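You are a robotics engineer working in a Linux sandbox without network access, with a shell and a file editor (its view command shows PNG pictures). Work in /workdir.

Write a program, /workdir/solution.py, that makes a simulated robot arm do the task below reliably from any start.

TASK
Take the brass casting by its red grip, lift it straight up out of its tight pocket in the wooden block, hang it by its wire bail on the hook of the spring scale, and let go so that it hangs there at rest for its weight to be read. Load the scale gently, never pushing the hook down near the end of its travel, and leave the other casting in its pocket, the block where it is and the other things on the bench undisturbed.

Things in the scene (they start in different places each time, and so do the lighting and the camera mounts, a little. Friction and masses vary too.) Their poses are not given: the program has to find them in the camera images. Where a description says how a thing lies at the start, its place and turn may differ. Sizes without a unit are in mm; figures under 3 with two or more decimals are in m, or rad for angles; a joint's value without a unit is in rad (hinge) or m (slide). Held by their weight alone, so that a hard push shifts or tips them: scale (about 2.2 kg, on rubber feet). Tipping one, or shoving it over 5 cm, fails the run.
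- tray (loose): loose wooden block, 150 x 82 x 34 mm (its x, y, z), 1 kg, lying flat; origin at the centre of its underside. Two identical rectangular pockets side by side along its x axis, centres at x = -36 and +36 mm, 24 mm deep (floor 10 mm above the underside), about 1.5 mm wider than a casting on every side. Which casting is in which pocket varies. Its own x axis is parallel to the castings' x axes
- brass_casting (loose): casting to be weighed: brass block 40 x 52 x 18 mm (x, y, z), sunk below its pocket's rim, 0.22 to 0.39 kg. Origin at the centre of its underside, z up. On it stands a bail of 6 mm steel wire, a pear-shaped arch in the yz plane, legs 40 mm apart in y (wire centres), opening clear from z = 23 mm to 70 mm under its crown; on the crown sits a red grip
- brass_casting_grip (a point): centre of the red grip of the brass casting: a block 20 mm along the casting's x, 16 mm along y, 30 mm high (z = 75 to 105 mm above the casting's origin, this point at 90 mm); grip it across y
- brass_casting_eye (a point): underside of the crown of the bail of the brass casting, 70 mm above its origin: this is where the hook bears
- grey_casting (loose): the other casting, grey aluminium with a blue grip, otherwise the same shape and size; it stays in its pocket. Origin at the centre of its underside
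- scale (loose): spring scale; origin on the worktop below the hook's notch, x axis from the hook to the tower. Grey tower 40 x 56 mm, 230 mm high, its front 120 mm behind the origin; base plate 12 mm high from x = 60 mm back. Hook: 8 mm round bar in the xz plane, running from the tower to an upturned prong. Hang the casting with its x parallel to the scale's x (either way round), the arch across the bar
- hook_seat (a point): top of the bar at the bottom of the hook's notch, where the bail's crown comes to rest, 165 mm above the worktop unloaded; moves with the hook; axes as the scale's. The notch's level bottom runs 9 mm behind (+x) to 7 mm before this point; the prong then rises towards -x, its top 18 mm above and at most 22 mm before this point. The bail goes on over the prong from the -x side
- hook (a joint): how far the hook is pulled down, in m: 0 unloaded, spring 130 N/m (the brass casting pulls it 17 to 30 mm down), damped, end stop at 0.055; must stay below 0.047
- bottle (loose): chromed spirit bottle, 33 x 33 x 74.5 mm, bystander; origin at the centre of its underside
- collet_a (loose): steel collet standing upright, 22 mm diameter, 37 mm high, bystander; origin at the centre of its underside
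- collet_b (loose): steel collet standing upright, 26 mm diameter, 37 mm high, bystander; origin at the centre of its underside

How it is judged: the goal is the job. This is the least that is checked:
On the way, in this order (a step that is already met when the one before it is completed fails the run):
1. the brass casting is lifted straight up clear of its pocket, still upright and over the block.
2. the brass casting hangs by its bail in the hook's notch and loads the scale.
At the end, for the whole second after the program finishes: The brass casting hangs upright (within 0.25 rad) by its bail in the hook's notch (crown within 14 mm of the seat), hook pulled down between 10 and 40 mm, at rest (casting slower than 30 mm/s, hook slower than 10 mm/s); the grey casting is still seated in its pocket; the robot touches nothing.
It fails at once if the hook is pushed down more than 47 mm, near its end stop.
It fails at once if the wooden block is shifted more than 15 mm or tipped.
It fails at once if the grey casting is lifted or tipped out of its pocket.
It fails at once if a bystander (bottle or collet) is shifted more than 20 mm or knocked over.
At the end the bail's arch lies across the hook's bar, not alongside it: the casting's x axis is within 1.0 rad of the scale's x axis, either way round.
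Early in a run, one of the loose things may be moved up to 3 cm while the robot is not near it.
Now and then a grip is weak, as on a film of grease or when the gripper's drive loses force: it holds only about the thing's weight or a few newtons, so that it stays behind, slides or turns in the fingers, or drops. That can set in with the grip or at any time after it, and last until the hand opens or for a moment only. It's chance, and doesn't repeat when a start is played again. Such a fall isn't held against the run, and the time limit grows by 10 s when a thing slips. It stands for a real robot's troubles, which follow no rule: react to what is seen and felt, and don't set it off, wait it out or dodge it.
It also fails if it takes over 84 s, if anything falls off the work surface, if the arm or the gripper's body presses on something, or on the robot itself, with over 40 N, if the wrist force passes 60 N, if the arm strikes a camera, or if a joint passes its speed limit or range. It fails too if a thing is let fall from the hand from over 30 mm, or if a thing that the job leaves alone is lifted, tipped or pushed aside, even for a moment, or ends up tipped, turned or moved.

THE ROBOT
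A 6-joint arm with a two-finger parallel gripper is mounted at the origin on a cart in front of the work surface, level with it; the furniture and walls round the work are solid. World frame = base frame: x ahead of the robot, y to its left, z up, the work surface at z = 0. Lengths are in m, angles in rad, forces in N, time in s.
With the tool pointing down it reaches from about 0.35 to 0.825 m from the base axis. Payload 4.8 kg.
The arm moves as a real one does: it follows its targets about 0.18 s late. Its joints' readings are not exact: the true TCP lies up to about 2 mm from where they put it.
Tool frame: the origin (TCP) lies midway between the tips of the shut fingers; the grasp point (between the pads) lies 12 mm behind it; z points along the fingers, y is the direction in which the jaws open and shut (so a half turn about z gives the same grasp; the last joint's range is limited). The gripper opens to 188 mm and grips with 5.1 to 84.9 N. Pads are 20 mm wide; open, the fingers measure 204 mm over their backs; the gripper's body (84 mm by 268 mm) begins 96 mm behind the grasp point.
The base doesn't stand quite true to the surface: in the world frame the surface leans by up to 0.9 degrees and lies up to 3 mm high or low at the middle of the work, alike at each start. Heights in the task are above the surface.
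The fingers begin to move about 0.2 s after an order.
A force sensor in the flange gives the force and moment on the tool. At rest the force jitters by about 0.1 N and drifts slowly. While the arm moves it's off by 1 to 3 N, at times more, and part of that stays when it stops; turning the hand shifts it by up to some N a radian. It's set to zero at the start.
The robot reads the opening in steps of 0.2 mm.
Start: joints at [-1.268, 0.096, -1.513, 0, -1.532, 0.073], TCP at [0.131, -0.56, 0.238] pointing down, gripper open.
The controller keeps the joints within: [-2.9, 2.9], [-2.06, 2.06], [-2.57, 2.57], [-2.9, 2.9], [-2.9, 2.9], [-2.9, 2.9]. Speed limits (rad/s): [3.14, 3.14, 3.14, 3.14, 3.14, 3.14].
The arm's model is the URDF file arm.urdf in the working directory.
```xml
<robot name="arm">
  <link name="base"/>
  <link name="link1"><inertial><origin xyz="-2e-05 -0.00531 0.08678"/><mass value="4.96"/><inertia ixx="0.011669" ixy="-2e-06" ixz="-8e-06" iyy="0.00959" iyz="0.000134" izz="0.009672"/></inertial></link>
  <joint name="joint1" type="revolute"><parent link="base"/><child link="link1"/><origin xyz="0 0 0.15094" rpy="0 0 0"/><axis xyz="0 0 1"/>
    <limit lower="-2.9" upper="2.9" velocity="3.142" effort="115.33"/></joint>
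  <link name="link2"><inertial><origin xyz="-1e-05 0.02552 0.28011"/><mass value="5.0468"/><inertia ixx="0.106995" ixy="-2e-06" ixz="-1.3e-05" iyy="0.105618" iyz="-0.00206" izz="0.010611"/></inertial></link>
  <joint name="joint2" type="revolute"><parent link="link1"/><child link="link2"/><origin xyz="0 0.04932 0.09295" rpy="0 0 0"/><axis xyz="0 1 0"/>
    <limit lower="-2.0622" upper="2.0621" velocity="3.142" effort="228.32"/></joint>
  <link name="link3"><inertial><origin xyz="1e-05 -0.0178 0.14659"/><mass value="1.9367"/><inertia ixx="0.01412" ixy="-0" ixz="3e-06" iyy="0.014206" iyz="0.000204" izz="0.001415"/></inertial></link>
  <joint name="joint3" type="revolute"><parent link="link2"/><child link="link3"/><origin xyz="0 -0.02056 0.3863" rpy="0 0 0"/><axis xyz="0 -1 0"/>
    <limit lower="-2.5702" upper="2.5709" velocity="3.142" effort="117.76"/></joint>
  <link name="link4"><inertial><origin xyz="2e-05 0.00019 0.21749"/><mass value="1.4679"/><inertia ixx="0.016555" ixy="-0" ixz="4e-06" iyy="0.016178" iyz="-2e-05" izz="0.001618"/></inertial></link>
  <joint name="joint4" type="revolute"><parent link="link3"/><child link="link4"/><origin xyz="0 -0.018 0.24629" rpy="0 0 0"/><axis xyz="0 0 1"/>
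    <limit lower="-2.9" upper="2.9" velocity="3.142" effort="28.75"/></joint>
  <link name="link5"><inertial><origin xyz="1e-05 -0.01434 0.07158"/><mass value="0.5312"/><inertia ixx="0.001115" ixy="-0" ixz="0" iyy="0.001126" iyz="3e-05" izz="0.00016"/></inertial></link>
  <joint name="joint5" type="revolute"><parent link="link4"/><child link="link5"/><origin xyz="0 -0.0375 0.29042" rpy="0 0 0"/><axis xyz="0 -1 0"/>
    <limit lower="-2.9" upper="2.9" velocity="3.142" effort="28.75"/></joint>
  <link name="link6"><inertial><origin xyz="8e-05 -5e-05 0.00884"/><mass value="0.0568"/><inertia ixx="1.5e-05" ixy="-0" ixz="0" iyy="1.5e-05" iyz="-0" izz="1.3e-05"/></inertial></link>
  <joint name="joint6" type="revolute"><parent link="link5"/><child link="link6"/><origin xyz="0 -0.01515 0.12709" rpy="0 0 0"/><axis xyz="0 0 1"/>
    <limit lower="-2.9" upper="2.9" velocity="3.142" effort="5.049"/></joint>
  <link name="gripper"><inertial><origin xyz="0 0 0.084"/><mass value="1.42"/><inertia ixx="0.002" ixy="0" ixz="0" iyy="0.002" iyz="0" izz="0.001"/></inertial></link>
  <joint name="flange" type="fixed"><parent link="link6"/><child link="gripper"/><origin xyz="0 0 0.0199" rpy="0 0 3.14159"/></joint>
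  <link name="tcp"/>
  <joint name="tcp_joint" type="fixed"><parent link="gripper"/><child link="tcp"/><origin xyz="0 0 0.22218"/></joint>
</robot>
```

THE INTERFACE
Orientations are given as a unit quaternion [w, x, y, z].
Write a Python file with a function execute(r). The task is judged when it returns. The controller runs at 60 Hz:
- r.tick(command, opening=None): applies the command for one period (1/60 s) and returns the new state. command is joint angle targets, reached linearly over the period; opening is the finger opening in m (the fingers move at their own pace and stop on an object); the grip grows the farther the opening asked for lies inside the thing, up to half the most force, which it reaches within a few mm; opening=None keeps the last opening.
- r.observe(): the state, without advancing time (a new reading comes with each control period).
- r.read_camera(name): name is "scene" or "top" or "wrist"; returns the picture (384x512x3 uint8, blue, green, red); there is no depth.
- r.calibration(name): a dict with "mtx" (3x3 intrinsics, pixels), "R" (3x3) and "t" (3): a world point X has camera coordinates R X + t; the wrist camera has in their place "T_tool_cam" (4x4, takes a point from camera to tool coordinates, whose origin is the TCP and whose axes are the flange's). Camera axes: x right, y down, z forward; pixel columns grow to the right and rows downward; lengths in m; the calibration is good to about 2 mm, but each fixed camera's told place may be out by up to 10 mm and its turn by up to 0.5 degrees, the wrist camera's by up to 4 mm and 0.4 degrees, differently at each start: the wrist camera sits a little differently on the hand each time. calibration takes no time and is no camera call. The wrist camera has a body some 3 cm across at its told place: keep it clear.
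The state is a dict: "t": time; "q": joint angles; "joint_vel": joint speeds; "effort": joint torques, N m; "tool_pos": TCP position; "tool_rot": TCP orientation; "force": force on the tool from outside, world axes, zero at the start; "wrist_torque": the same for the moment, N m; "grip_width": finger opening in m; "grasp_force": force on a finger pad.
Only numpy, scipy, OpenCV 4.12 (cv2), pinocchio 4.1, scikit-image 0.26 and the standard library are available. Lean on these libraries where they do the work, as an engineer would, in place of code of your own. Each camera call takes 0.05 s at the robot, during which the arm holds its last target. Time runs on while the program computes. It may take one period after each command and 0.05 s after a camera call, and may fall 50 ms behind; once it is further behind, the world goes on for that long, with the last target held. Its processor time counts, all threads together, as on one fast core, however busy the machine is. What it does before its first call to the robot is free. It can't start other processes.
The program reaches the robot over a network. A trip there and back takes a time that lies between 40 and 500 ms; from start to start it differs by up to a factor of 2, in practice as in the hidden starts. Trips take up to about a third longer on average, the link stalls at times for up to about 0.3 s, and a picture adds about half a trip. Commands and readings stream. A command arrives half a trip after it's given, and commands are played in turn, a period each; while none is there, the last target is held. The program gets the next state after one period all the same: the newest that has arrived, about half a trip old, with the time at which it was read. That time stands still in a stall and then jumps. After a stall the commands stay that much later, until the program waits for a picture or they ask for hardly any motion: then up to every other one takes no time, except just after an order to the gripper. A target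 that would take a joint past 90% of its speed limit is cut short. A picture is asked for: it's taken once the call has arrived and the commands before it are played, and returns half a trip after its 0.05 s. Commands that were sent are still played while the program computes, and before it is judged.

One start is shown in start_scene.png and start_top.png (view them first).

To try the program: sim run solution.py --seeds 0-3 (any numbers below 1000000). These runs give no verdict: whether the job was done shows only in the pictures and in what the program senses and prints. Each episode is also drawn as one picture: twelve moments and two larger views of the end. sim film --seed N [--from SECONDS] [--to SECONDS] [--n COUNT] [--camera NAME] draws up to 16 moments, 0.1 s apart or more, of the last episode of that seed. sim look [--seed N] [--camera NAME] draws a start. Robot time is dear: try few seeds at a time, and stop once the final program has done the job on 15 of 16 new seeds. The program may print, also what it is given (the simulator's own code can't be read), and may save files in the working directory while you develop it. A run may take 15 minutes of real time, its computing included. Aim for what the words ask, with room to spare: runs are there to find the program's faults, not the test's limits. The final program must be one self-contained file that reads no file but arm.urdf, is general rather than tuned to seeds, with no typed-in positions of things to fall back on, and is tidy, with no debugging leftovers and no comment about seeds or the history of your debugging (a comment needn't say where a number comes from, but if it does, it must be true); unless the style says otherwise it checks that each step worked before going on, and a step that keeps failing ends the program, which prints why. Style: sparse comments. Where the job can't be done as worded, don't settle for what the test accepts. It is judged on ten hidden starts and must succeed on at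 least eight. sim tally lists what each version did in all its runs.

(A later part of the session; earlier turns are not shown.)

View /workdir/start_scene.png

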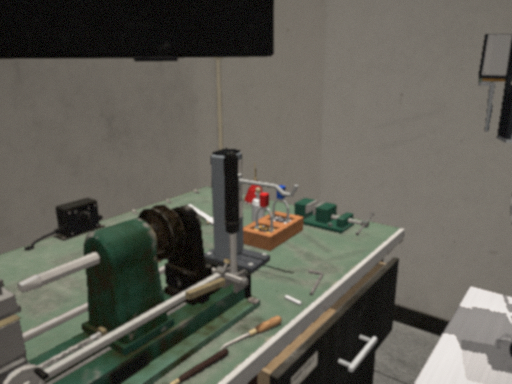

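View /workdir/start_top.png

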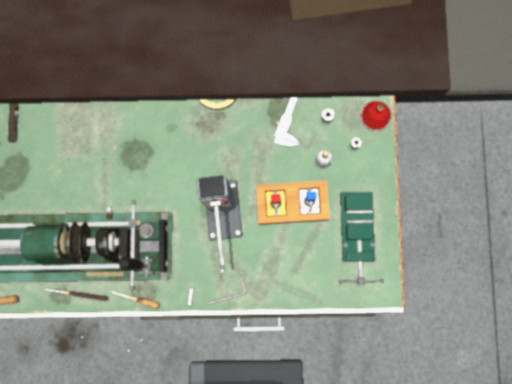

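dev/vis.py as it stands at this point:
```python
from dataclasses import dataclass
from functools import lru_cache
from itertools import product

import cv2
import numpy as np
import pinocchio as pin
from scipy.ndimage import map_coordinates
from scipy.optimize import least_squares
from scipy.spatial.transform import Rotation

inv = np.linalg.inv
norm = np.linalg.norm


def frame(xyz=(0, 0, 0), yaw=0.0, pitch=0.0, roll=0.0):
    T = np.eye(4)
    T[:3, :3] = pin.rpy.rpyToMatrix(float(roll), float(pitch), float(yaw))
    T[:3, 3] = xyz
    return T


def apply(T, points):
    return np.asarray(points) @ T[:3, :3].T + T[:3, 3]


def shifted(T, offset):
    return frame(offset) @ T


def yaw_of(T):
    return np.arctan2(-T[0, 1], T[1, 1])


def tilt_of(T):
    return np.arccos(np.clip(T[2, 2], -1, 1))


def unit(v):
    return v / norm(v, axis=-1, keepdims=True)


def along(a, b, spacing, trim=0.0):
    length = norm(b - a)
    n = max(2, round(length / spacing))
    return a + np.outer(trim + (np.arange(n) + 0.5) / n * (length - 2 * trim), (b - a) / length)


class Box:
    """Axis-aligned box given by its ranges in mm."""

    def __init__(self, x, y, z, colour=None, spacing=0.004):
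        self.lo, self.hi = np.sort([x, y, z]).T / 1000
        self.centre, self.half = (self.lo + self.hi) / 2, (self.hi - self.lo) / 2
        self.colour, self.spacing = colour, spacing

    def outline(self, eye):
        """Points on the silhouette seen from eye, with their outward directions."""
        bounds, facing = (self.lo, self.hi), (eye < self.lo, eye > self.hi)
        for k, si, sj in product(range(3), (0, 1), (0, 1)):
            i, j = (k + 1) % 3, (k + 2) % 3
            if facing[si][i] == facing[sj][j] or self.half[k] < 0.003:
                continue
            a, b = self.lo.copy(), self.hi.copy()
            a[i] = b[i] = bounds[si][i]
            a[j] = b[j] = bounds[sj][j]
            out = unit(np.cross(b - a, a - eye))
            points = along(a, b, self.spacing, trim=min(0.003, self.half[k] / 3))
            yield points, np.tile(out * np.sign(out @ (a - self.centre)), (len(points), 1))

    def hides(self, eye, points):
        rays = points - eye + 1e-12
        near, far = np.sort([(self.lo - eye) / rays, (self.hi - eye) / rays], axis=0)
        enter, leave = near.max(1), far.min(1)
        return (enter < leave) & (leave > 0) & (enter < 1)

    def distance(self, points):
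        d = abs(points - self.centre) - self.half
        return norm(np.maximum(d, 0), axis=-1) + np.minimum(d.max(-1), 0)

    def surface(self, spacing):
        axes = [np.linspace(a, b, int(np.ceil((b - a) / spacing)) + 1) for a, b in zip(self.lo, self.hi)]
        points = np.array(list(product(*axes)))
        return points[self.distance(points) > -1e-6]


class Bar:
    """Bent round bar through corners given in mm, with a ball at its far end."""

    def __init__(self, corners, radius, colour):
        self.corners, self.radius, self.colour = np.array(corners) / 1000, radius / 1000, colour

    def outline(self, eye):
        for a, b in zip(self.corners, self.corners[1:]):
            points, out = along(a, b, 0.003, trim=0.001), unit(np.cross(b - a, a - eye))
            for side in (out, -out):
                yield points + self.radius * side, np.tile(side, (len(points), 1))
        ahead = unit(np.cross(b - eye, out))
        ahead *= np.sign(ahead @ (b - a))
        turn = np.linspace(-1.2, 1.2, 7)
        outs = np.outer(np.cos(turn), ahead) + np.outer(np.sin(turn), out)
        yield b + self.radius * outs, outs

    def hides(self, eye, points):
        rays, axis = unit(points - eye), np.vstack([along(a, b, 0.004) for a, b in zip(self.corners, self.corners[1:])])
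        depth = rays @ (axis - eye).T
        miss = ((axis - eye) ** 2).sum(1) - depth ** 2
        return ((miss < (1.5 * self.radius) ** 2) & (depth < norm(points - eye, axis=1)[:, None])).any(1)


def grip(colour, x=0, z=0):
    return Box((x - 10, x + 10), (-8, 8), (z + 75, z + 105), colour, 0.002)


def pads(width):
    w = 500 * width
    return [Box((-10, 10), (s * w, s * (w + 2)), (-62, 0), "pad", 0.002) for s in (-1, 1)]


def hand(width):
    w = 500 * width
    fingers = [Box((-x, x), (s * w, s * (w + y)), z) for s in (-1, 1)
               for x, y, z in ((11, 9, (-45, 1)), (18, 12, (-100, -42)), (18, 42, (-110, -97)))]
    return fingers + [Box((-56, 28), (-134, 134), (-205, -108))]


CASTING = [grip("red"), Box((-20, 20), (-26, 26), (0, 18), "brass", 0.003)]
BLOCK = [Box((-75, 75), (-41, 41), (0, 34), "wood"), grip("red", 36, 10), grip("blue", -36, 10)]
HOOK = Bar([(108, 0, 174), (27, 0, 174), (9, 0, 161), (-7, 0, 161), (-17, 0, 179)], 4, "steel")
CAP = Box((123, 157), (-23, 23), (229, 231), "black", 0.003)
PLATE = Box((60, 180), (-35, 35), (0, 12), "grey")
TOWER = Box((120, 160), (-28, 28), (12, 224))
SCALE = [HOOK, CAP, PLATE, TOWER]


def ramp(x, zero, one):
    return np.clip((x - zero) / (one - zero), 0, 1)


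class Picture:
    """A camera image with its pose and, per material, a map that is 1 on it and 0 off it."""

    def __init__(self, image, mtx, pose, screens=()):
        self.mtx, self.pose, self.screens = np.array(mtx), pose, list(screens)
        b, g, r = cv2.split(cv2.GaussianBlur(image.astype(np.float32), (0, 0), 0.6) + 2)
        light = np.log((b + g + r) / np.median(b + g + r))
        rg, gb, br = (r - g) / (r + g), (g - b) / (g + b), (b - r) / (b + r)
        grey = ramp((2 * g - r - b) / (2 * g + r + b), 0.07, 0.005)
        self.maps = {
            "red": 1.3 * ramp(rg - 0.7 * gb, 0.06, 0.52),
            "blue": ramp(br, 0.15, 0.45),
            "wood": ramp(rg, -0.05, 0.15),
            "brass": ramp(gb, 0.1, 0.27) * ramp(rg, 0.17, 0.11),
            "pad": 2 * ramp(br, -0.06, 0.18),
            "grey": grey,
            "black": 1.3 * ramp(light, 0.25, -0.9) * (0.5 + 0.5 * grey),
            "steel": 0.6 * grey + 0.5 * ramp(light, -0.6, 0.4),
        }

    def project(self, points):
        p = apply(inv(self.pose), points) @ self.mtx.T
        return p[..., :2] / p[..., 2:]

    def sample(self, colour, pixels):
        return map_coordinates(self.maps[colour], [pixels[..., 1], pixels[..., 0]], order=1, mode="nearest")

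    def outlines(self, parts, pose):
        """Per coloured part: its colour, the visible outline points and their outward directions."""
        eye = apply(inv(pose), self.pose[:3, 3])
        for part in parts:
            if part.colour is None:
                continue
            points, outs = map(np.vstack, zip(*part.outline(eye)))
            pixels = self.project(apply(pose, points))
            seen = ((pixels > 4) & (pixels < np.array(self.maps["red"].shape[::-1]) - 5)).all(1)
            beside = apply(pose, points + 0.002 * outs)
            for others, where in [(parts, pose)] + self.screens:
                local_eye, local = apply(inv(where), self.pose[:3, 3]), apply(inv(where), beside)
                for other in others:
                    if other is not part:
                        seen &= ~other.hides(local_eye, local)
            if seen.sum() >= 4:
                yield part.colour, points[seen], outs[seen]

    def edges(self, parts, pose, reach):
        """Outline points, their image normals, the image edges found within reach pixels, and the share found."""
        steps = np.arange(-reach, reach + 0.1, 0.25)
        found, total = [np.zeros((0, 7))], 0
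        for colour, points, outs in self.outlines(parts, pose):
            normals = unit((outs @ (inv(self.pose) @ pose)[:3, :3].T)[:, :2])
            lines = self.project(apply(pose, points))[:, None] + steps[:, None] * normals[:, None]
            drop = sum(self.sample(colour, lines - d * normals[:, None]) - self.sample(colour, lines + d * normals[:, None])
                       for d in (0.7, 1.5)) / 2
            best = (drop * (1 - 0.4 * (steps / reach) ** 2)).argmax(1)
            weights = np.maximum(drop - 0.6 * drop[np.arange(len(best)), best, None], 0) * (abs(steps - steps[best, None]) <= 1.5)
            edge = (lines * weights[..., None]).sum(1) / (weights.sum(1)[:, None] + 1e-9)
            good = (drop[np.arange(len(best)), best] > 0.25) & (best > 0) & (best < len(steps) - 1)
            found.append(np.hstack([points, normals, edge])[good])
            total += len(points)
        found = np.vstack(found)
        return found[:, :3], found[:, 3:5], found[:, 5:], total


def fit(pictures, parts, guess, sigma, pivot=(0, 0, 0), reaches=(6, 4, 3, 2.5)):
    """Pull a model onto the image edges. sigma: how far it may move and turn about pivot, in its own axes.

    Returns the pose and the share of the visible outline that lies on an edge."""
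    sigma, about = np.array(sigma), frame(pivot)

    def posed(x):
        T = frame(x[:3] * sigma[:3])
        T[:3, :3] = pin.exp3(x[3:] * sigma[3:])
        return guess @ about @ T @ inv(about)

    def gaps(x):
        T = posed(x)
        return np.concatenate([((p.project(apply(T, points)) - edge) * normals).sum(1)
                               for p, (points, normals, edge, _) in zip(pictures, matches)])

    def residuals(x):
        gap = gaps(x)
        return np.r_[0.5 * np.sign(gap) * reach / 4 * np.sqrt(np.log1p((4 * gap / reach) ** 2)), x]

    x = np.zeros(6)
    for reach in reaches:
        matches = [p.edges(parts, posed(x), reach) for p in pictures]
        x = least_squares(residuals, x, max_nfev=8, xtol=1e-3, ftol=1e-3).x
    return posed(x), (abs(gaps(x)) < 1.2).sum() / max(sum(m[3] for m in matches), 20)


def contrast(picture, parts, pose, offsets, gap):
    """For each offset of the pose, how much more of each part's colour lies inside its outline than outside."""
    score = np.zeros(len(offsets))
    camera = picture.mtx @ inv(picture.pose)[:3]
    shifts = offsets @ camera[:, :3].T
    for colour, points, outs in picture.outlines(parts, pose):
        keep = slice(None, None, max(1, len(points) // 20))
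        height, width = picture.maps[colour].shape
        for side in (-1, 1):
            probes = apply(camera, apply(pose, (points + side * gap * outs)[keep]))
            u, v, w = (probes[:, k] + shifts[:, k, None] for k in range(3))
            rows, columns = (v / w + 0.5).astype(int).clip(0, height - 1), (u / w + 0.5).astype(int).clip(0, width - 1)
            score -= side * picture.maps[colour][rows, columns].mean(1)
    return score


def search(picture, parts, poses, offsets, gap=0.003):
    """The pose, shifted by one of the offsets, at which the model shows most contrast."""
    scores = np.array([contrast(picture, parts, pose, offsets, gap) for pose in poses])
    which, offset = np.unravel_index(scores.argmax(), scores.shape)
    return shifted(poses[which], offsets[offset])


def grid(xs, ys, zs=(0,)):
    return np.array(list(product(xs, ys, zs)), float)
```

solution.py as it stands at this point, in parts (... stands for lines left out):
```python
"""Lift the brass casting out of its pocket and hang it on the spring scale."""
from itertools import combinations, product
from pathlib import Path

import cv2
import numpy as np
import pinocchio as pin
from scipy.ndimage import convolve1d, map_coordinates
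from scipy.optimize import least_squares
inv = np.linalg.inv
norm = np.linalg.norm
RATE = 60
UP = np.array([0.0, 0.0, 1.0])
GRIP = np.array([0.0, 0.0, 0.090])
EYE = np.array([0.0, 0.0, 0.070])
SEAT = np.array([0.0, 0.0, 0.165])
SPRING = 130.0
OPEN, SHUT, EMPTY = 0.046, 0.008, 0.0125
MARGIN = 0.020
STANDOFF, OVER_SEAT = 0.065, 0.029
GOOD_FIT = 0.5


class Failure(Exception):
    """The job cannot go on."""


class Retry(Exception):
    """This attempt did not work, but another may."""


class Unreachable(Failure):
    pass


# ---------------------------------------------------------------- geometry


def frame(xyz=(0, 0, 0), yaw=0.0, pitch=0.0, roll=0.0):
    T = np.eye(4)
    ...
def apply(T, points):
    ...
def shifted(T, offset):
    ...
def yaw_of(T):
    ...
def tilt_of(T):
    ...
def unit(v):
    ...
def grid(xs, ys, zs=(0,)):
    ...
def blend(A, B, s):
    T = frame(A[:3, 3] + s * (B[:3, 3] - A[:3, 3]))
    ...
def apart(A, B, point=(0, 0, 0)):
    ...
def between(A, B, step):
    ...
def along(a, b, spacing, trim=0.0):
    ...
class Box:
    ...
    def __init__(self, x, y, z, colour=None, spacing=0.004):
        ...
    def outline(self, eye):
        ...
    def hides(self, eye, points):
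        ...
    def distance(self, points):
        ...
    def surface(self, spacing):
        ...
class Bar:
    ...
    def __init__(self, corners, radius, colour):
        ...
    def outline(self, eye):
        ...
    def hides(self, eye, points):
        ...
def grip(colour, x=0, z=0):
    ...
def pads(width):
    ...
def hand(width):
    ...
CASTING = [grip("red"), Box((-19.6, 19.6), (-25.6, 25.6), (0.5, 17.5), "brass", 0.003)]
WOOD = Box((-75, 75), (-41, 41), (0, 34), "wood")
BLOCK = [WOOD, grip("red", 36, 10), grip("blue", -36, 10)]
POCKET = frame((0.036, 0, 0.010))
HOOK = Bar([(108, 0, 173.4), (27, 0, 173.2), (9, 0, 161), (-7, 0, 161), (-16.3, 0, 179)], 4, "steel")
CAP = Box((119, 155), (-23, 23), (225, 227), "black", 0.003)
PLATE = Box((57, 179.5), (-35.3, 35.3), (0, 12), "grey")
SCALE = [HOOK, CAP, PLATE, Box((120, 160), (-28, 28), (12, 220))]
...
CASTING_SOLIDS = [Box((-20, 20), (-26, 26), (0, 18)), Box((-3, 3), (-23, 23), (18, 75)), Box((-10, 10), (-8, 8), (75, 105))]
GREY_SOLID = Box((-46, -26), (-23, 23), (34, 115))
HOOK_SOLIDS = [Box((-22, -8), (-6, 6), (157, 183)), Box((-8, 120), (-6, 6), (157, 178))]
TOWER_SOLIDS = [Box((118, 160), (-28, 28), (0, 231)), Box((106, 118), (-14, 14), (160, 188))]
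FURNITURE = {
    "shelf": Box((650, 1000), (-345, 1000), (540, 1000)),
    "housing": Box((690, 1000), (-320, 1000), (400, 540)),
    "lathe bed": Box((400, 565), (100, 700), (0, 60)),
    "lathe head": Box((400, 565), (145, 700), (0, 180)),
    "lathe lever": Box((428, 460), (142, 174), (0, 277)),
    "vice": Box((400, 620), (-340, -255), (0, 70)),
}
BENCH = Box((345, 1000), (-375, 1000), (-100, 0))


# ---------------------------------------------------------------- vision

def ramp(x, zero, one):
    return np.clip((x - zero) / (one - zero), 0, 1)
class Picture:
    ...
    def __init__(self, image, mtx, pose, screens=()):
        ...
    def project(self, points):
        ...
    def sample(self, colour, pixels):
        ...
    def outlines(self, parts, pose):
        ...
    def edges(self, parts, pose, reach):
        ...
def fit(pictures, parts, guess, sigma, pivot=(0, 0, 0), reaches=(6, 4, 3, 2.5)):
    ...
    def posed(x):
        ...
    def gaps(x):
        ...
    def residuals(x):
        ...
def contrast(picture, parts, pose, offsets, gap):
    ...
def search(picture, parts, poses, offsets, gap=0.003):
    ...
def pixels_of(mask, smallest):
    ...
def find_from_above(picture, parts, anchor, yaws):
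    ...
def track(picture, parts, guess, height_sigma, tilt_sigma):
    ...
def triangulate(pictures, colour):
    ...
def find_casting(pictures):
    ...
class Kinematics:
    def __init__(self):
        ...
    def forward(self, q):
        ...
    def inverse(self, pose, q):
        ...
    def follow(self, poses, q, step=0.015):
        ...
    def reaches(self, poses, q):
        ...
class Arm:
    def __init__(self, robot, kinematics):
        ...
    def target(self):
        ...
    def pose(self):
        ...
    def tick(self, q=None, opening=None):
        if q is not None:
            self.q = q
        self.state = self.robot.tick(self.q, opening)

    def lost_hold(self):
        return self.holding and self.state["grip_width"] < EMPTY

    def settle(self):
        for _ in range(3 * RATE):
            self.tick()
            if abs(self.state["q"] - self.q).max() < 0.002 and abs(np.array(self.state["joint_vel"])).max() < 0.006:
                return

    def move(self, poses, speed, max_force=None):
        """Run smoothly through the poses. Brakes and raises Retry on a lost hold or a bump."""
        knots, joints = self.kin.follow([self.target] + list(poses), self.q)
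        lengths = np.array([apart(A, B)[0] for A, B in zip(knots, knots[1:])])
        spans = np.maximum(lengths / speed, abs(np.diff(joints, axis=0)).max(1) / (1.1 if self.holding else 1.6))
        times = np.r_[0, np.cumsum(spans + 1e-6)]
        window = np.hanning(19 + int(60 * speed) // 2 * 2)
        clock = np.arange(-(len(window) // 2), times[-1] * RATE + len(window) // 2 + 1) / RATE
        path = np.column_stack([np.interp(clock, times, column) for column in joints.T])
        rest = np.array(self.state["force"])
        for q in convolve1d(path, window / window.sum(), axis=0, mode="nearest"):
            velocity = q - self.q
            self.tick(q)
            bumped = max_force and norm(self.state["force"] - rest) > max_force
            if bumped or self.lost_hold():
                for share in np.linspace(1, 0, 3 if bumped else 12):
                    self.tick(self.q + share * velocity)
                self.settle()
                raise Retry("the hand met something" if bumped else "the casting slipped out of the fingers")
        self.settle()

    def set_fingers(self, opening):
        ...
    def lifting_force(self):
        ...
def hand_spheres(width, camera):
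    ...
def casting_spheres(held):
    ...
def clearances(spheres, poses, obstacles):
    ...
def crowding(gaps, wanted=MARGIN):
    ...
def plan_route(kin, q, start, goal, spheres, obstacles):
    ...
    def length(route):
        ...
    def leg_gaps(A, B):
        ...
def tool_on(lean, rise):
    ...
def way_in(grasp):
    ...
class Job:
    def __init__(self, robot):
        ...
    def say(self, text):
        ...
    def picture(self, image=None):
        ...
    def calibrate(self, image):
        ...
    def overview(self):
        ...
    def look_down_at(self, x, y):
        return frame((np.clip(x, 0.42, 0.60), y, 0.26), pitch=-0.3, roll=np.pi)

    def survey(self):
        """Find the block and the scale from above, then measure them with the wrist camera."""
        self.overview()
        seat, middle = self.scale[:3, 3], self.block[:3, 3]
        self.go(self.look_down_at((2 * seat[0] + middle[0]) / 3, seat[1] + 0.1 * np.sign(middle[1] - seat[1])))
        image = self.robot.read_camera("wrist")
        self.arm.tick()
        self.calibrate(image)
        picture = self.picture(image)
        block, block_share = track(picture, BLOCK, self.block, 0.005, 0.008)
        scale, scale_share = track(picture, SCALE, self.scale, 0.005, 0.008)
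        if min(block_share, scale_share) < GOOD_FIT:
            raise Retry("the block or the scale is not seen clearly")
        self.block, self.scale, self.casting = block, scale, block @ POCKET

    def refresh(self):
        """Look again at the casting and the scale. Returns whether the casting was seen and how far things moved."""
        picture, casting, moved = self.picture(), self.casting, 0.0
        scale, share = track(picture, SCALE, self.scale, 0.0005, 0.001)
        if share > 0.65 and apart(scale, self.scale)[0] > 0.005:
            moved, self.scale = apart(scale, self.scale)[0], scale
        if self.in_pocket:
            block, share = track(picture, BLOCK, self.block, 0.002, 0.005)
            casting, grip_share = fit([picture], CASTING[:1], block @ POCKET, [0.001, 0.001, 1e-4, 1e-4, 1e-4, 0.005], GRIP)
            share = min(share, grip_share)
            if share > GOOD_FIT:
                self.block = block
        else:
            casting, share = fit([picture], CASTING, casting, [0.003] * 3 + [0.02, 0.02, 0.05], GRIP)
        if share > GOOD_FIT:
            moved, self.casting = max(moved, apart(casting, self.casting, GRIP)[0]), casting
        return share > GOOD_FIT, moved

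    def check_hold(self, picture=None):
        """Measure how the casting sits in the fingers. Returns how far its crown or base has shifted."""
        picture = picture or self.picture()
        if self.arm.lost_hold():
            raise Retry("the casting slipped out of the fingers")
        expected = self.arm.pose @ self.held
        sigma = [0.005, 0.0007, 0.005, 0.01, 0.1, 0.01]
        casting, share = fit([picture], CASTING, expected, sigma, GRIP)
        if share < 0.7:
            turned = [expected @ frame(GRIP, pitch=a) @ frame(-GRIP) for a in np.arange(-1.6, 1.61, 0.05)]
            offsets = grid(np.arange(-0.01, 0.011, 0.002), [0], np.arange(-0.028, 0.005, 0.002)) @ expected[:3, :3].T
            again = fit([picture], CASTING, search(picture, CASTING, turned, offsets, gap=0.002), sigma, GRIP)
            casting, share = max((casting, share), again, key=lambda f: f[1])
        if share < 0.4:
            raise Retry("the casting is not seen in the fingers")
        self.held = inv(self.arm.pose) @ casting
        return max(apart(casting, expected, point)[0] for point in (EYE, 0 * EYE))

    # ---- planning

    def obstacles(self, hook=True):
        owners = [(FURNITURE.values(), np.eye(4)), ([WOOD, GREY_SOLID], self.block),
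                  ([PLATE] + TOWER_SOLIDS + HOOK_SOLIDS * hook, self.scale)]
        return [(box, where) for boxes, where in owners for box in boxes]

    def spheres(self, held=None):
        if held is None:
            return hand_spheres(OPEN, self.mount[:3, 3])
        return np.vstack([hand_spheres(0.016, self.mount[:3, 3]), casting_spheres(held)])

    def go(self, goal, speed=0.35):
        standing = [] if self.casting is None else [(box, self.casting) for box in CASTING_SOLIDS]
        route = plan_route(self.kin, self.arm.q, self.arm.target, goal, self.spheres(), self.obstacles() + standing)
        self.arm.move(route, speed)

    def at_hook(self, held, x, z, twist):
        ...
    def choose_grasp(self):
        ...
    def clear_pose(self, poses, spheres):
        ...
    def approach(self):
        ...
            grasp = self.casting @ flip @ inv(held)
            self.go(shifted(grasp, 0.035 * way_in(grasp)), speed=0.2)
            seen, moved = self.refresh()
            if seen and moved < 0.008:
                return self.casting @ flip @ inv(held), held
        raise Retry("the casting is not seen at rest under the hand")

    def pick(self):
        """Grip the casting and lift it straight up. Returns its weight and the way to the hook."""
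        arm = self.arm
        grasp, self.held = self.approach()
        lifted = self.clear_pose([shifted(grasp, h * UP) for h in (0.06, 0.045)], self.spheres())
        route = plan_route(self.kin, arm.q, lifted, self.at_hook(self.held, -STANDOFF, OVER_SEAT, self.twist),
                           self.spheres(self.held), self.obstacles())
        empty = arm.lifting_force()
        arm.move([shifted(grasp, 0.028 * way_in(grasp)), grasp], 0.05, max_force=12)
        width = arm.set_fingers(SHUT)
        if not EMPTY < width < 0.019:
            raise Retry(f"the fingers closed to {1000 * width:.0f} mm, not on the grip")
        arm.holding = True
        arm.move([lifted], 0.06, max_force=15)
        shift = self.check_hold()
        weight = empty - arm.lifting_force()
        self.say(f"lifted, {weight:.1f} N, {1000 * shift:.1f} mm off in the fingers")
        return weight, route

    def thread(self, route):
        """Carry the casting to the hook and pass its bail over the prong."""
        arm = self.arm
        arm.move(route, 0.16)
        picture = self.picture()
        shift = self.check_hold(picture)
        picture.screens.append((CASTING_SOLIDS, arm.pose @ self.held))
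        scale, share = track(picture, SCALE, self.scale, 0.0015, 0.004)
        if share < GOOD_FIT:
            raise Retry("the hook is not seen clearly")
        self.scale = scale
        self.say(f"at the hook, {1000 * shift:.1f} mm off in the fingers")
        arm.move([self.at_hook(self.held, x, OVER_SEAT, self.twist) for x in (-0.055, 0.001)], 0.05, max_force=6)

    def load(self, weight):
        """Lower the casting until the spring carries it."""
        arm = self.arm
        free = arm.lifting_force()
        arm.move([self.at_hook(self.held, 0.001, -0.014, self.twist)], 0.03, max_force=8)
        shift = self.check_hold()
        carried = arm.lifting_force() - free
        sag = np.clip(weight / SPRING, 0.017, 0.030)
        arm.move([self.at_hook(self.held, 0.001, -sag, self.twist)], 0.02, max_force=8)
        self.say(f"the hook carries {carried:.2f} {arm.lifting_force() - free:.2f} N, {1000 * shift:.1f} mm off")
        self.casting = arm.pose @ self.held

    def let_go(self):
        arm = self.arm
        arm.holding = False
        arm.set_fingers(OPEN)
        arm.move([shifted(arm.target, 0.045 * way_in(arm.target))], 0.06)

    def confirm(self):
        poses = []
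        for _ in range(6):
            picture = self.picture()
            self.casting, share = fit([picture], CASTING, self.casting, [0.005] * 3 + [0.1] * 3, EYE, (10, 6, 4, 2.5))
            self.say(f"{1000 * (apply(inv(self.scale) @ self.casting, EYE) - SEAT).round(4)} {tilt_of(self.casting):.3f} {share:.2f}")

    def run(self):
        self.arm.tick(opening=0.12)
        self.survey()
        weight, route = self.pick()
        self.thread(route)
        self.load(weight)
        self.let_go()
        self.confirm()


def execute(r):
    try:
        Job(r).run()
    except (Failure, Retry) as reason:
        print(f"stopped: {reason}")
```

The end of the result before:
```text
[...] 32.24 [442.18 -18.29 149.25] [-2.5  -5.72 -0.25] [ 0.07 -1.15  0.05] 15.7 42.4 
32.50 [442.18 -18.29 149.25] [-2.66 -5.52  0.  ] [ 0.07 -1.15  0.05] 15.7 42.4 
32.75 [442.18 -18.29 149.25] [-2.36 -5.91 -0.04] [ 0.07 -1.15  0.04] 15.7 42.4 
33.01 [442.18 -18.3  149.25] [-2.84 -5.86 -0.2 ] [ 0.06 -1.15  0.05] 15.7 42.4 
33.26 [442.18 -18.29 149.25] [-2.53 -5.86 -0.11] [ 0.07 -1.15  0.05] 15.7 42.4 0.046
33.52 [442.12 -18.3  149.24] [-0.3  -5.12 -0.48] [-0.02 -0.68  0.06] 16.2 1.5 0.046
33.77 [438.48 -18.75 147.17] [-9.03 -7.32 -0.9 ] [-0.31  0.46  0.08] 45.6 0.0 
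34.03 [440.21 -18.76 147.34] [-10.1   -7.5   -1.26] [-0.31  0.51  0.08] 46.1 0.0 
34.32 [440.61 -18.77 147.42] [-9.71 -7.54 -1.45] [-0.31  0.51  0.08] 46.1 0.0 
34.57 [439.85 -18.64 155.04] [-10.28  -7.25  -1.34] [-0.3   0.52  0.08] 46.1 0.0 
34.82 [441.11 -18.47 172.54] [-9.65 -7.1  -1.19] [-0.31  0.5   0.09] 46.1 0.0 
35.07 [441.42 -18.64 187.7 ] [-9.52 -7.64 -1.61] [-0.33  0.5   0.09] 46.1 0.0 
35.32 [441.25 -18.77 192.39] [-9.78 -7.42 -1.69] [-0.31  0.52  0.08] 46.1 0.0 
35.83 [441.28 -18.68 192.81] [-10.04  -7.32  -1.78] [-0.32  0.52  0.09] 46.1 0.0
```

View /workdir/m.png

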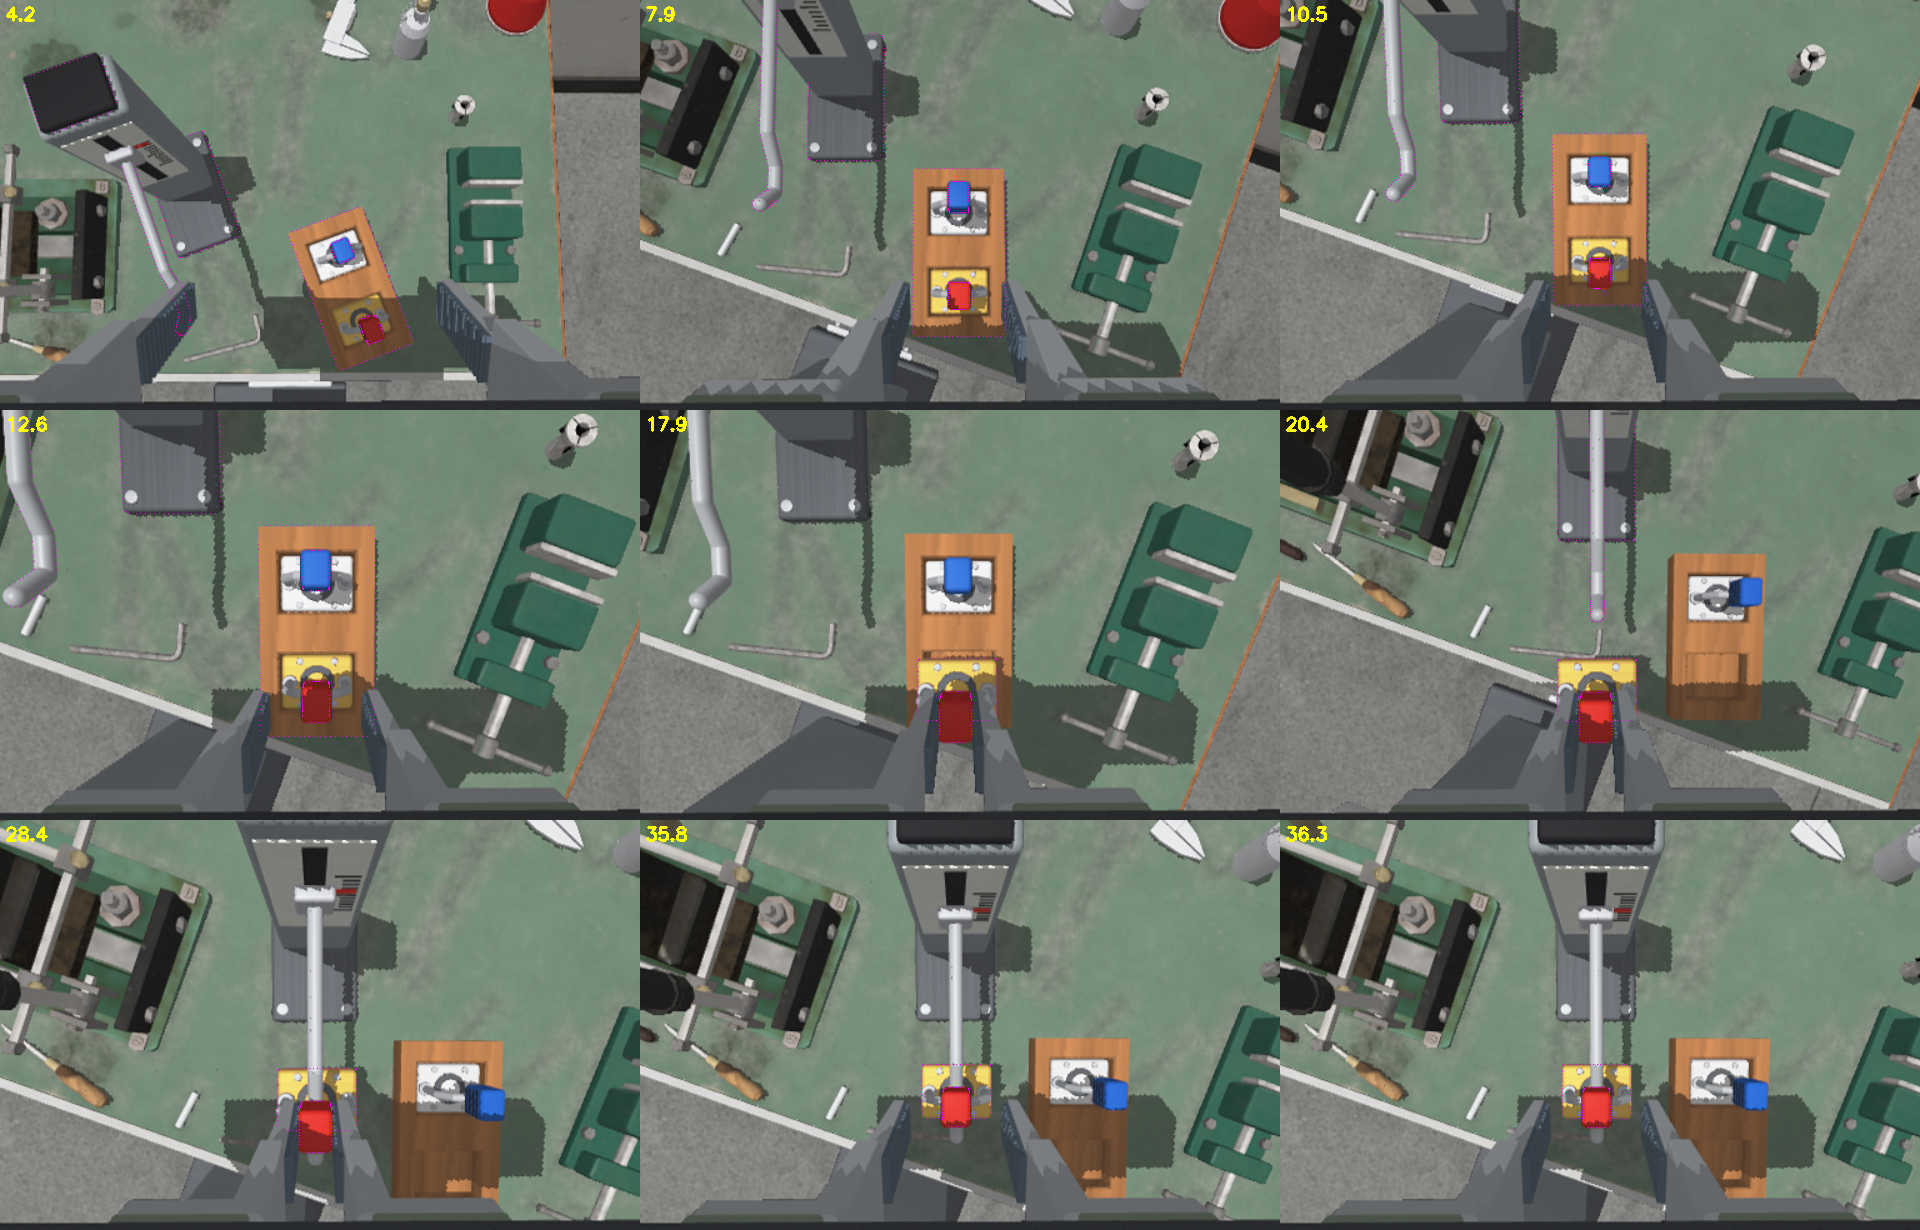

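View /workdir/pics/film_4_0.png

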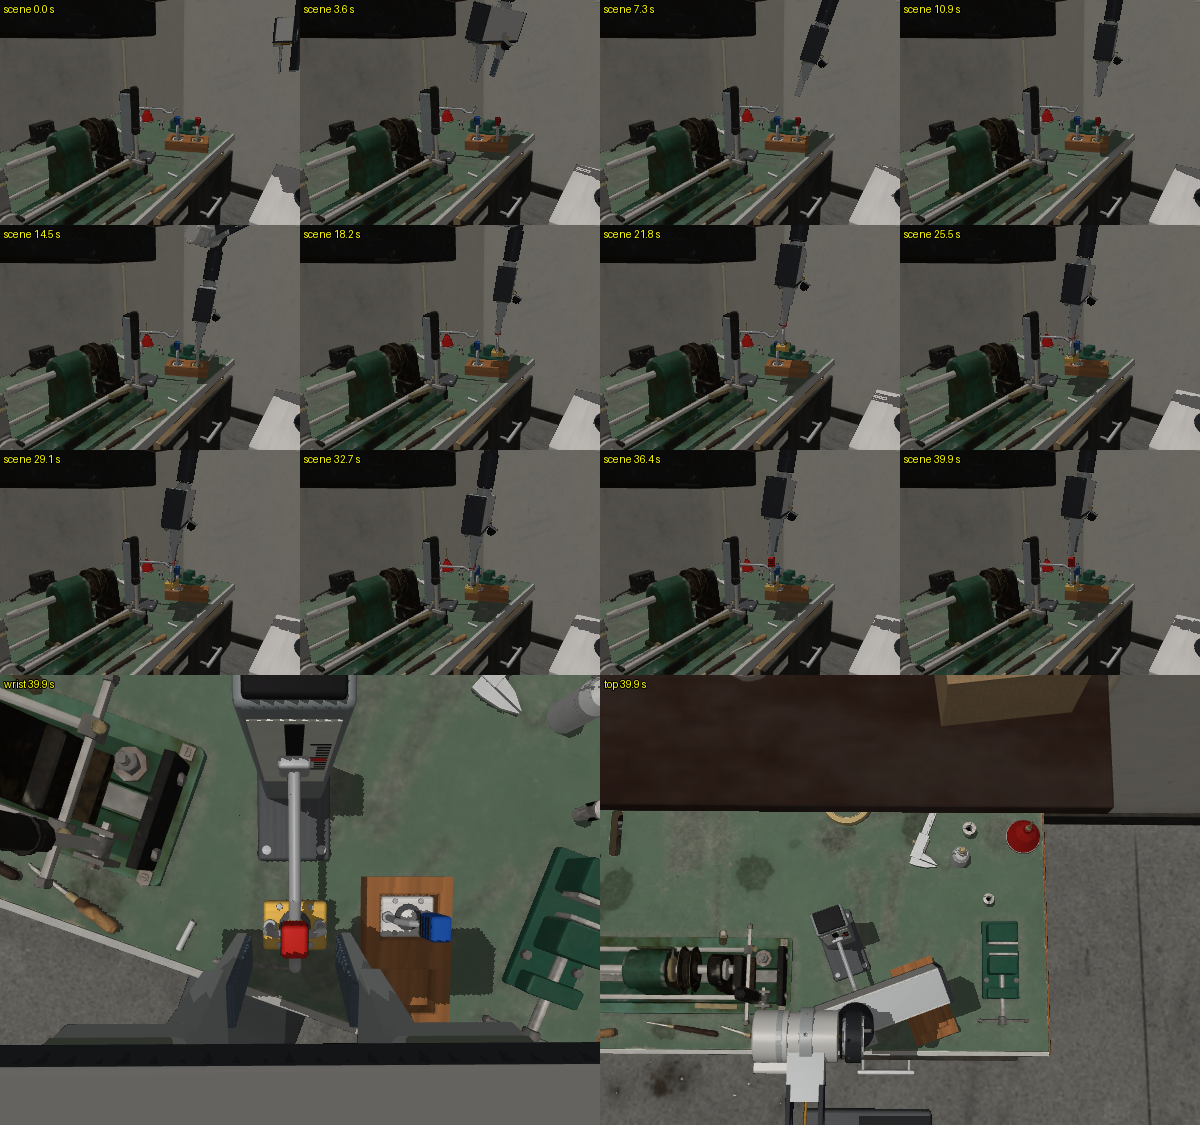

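```bash
cd /workdir; python3 - <<'E'
v=open('solution.py').read()
v=v.replace("STANDOFF, OVER_SEAT = 0.065, 0.029\n","STANDOFF, OVER_SEAT = 0.065, 0.029\nIN_NOTCH = 0.0042  # this far behind the seat, the grip's lower edge clears the prong\n")
v=v.replace('''class Unreachable(Failure):
    pass
''','''class Bump(Retry):
    """The hand or the casting did not meet what was expected."""


class Unreachable(Failure):
    """No arm pose or path will do."""
''')
v=v.replace("BENCH = Box((345, 1000), (-375, 1000), (-100, 0))","BENCH = Box((-600, 600), (-600, 600), (-100, 0))\nBENCH_FRONT = 0.345")
v=v.replace("([WOOD, GREY_SOLID], self.block)","([BENCH, WOOD, GREY_SOLID], self.block)")
i=v.index("    def settle(");j=v.index("    def move(")
v=v[:i]+'''    def settle(self):
        """Wait until the arm stands at its target, or stands near it against a load."""
        still_since = self.state["t"]
        for _ in range(3 * RATE):
            self.tick()
            error = abs(self.state["q"] - self.q).max()
            if abs(np.array(self.state["joint_vel"])).max() > 0.006 or error > 0.012:
                still_since = self.state["t"]
            elif error < 0.002 or self.state["t"] > still_since + 0.4:
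                return

'''+v[j:]
v=v.replace('''raise Retry("the hand met something" if bumped else "the casting slipped out of the fingers")
        self.settle()''','''self.require_hold()
                raise Bump("the hand met something")
        self.settle()
        self.require_hold()''')
v=v.replace('''    def settle(''','''    def require_hold(self):
        if self.lost_hold():
            raise Retry("the casting slipped out of the fingers")

    def settle(''')
v=v.replace('''        if self.arm.lost_hold():
            raise Retry("the casting slipped out of the fingers")
        expected''','''        self.arm.require_hold()
        expected''')
v=v.replace("sigma = [0.005, 0.0007, 0.005, 0.01, 0.1, 0.01]","sigma = [0.004, 0.0007, 0.01, 0.01, 0.1, 0.01]")
v=v.replace("np.clip(x, 0.42, 0.60), y, 0.26)","np.clip(x, 0.38, 0.60), np.clip(y, -0.3, 0.04), 0.26)")
v=v.replace("self.go(self.look_down_at((2 * seat[0] + middle[0]) / 3, seat[1] + 0.1 * np.sign(middle[1] - seat[1])))","self.go(self.look_down_at((seat[0] + middle[0]) / 2 - 0.01, seat[1] + 0.1 * np.sign(middle[1] - seat[1])))")
v=v.replace('''        self.block, self.scale, self.casting = block, scale, block @ POCKET
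''','''        self.block, self.scale, self.casting = block, scale, block @ POCKET

    def relocate(self):
        """Find the casting after it has left the hand: in its pocket, on the hook or loose."""
        x, y, _ = apply(self.casting, GRIP)
        pictures = []
        for side in (0.04, -0.07, -0.015):
            self.go(self.look_down_at(x - (0.03 if len(pictures) < 2 else 0.1), min(y, 0) + side))
            picture = self.picture()
            block, share = track(picture, [WOOD, BLOCK[2]], self.block, 0.001, 0.002)
            if share > 0.65:
                self.block = block
            scale, share = track(picture, SCALE, self.scale, 0.0005, 0.001)
            if share > 0.65 and apart(scale, self.scale)[0] > 0.005:
                self.scale = scale
            self.in_pocket = self.seated(picture)[1] > 0.75
            if self.in_pocket:
                self.casting = self.block @ POCKET
                return
            for earlier in pictures:
                casting, share = find_casting([earlier, picture])
                if share > 0.45:
                    self.casting = casting
                    return
            pictures.append(picture)
        raise Failure("the casting is nowhere to be seen")

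    def seated(self, picture):
        """Fit the red grip within the play that the pocket allows."""
        return fit([picture], CASTING[:1], self.block @ POCKET, [0.001, 0.001, 1e-4, 1e-4, 1e-4, 0.005], GRIP, (3, 2.5))
''')
v=v.replace('''            casting, grip_share = fit([picture], CASTING[:1], block @ POCKET, [0.001, 0.001, 1e-4, 1e-4, 1e-4, 0.005], GRIP)
            share = min(share, grip_share)
            if share > GOOD_FIT:
                self.block = block
''','''            if share > GOOD_FIT:
                self.block = block
                casting, share = self.seated(picture)
''')
v=v.replace('''    def spheres(self, held=None):
        if held is None:
            return hand_spheres(OPEN, self.mount[:3, 3])
        return np.vstack([hand_spheres(0.016, self.mount[:3, 3]), casting_spheres(held)])
''','''    def spheres(self, held=None):
        if held is None:
            return hand_spheres(self.arm.state["grip_width"], self.mount[:3, 3])
        return np.vstack([hand_spheres(0.016, self.mount[:3, 3]), casting_spheres(held)])
''')
v=v.replace("from itertools import combinations, product","from itertools import product")
i=v.index("    def pick(")
v=v[:i]+'''    def pick(self):
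        """Grip the casting and lift it straight up. Returns its weight and the way to the hook."""
        arm = self.arm
        grasp, self.held = self.approach()
        lifted = self.clear_pose([shifted(grasp, h * UP) for h in (0.06, 0.045)], self.spheres())
        route = plan_route(self.kin, arm.q, lifted, self.at_hook(self.held, -STANDOFF, OVER_SEAT, self.twist),
                           self.spheres(self.held), self.obstacles())
        arm.move([shifted(grasp, 0.028 * way_in(grasp)), grasp], 0.045, max_force=10)
        empty = arm.lifting_force()
        width = arm.set_fingers(SHUT)
        if not EMPTY < width < 0.019:
            raise Retry(f"the fingers closed to {1000 * width:.0f} mm, not on the grip")
        if arm.state["grasp_force"] < 20:
            raise Retry("the grip is weak")
        arm.holding = True
        arm.move([lifted], 0.06, max_force=15)
        if self.check_hold() > 0.005 and tilt_of(self.casting) < 0.3:
            raise Retry("the casting slid in the fingers")
        return empty - arm.lifting_force(), route

    def line_up(self):
        """Hold the casting before the prong until it sits still in the fingers and the hook has been measured."""
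        for _ in range(3):
            picture = self.picture()
            shift = self.check_hold(picture)
            picture.screens.append((CASTING_SOLIDS, self.arm.pose @ self.held))
            scale, share = track(picture, SCALE, self.scale, 0.0015, 0.004)
            moved = apart(scale, self.scale, SEAT)[0]
            if share > GOOD_FIT:
                self.scale = scale
                if shift < 0.003 and moved < 0.005:
                    return
            if inv(self.held)[2, 3] > 0.1:
                raise Retry("the fingers hold only the end of the grip")
            self.say(f"correcting: casting shifted {1000 * shift:.0f} mm in the fingers, hook {1000 * moved:.0f} mm")
            self.arm.move([self.at_hook(self.held, -STANDOFF, OVER_SEAT, self.twist)], 0.05, max_force=8)
        raise Retry("the casting or the hook is not seen at rest")

    def load(self, weight):
        """Pass the bail over the prong and lower it until the spring carries the casting."""
        arm = self.arm
        arm.move([self.at_hook(self.held, x, OVER_SEAT, self.twist) for x in (-0.055, IN_NOTCH)], 0.05, max_force=6)
        free = arm.lifting_force()
        # Stop part of the way down, so that an unseen slide cannot take the hook near its end stop.
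        arm.move([self.at_hook(self.held, IN_NOTCH, -0.013, self.twist)], 0.03, max_force=8)
        self.check_hold()
        # The force reading is rough, so it only tips the choice within the known range of weights.
        sag = np.clip((weight / SPRING + 0.022) / 2, 0.019, 0.027)
        crown = apply(arm.target @ self.held, EYE)[2] - apply(self.scale, SEAT)[2]
        arm.move([shifted(arm.target, -(sag + crown) * UP)], 0.02, max_force=8)
        carried = arm.lifting_force() - free
        if carried < 0.8:
            raise Bump("the hook does not take the weight")
        self.say(f"the hook carries {carried:.1f} N of about {weight:.1f} N")

    def hang(self, weight):
        arm = self.arm
        for _ in range(3):
            self.line_up()
            try:
                return self.load(weight)
            except Bump as reason:
                self.say(f"backing out: {reason}")
                self.check_hold()
                x = apply(inv(self.scale) @ arm.target @ self.held, EYE)[0]
                arm.move([self.at_hook(self.held, back, OVER_SEAT, self.twist) for back in (x, -STANDOFF)], 0.03, max_force=8)
        raise Retry("the bail does not go onto the hook")

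    def set_down(self):
        """Lower a badly held casting to just above where it came from, if it is still over it, or else the bench."""
        arm, spheres = self.arm, self.spheres(self.held)
        start = arm.target
        casting = start @ self.held
        lowest = apply(start, casting_spheres(self.held)[:, :3])[:, 2].min()
        back = self.casting[:3, 3] - casting[:3, 3]
        if norm(back[:2]) < 0.01 and max(tilt_of(casting), tilt_of(self.casting)) < 0.07:
            way = [shifted(start, (*back[:2], 0)), shifted(start, (*back[:2], min(back[2] + 0.008, 0)))]
        else:
            ways, steps = [], np.arange(-0.12, 0.121, 0.03)
            obstacles = [obstacle for obstacle in self.obstacles() if obstacle[0] is not BENCH]
            for offset in sorted(grid(steps, steps), key=norm):
                if BENCH_FRONT + 0.05 < casting[0, 3] + offset[0] < 0.6:
                    aside = shifted(start, offset)
                    down = shifted(aside, (self.block[2, 3] + 0.007 - lowest) * UP)
                    gaps = clearances(spheres, between(start, aside, 0.025) + between(aside, down, 0.025), obstacles)
                    ways.append((gaps.min(), [aside, down]))
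                    if gaps.min() > 0.012:
                        break
            gap, way = max(ways, key=lambda w: w[0])
            if gap < 0.002:
                raise Failure("there is no room to set the casting down")
        try:
            arm.move(way, 0.08, max_force=10)
        except Retry:
            if not arm.lost_hold() and arm.pose[2, 3] - way[-1][2, 3] > 0.02:
                raise Failure("the casting is caught on something") from None

    def let_go(self):
        arm = self.arm
        if arm.holding:
            self.casting = arm.pose @ self.held
        arm.holding = False
        arm.set_fingers(OPEN)
        ways = [shifted(arm.target, h * way_in(arm.target)) for h in (0.045, 0.035)]
        arm.move([self.clear_pose(ways, self.spheres())], 0.06)

    def on_hook(self):
        hung = inv(self.scale) @ self.casting
        x, y, z = apply(hung, EYE) - SEAT
        return np.hypot(x, y) < 0.012 and -0.04 < z < -0.01 and tilt_of(hung) < 0.22 and abs(hung[0, 0]) > 0.65

    def confirm(self):
        """Watch the casting until it hangs at rest."""
        calm = 0
        for _ in range(25):
            before = self.casting
            self.casting, share = fit([self.picture()], CASTING, before, [0.005] * 3 + [0.1] * 3, EYE, (10, 6, 4, 2.5))
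            if share < 0.4:
                raise Retry("the casting is not seen on the hook")
            calm = calm + 1 if max(apart(self.casting, before, point)[0] for point in (GRIP, 0 * GRIP)) < 0.0008 else 0
            if calm == 3:
                if not self.on_hook():
                    raise Failure("the casting does not hang properly in the notch")
                x, y, z = 1000 * (apply(inv(self.scale) @ self.casting, EYE) - SEAT)
                self.say(f"done: at rest {np.hypot(x, y):.0f} mm from the seat, {-z:.0f} mm down, tilt {tilt_of(self.casting):.2f}")
                return
        raise Failure("the casting does not come to rest")

    def attempt(self):
        if self.casting is None:
            self.survey()
        if not self.on_hook():
            weight, route = self.pick()
            self.arm.move(route, 0.16, max_force=15)
            self.hang(weight)
            self.let_go()
        self.confirm()

    def recover(self):
        if self.held is None:
            return
        if self.arm.holding and not self.arm.lost_hold():
            self.set_down()
        self.let_go()
        self.held = None
        self.relocate()

    def run(self):
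        for _ in range(ATTEMPTS):
            try:
                return self.attempt()
            except Retry as reason:
                self.say(f"trying again: {reason}")
                self.recover()
        raise Failure(f"no success in {ATTEMPTS} attempts")


def execute(r):
    try:
        Job(r).run()
    except (Failure, Retry) as reason:
        print(f"stopped: {reason}")
'''
v=v.replace("GOOD_FIT = 0.5\n","GOOD_FIT = 0.5\nATTEMPTS = 5\n")
open('solution.py','w').write(v)
E
cat solution.py dev/tail.py > dev/rec.py; sim run dev/rec.py --seeds 1-4
```

```text
seed 1: ran (51.72 s, 2.43 s of it while the program computed)
  peaks (forces smoothed over 0.04 s; joint_speed as a share of its limit): {'wrist_N': 43.57, 'joint_speed': 0.4}
  printed:
     14.6 s  trying again: the casting slid in the fingers
     37.6 s  correcting: casting shifted 6 mm in the fingers, hook 0 mm
     46.2 s  the hook carries 4.3 N of about 4.0 N
     50.2 s  done: at rest 4 mm from the seat, 25 mm down, tilt 0.02
    dev/logs/7936.pkl
seed 2: ran (39.32 s, 1.32 s of it while the program computed)
  peaks (forces smoothed over 0.04 s; joint_speed as a share of its limit): {'wrist_N': 4.08, 'joint_speed': 0.4}
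  printed:
     21.2 s  correcting: casting shifted 3 mm in the fingers, hook 1 mm
     30.6 s  the hook carries 3.6 N of about 3.1 N
     37.6 s  done: at rest 4 mm from the seat, 13 mm down, tilt 0.02
    dev/logs/68064.pkl
seed 3: ran (34.03 s, 1.19 s of it while the program computed)
  peaks (forces smoothed over 0.04 s; joint_speed as a share of its limit): {'wrist_N': 5.27, 'joint_speed': 0.3}
  printed:
     27.2 s  the hook carries 3.4 N of about 3.6 N
     32.4 s  done: at rest 6 mm from the seat, 21 mm down, tilt 0.02
    dev/logs/45600.pkl
seed 4: ran (35.54 s, 1.52 s of it while the program computed)
  peaks (forces smoothed over 0.04 s; joint_speed as a share of its limit): {'wrist_N': 5.0, 'joint_speed': 0.27}
  printed:
     28.0 s  the hook carries 3.9 N of about 3.4 N
     33.8 s  done: at rest 4 mm from the seat, 14 mm down, tilt 0.01
    dev/logs/91392.pkl
seed 1 drawn, picture: /workdir/pics/film_8_1.png
seed 2 drawn, picture: /workdir/pics/film_8_2.png
seed 3 drawn, picture: /workdir/pics/film_8_3.png
seed 4 drawn, picture: /workdir/pics/film_8_4.png
4 run
```

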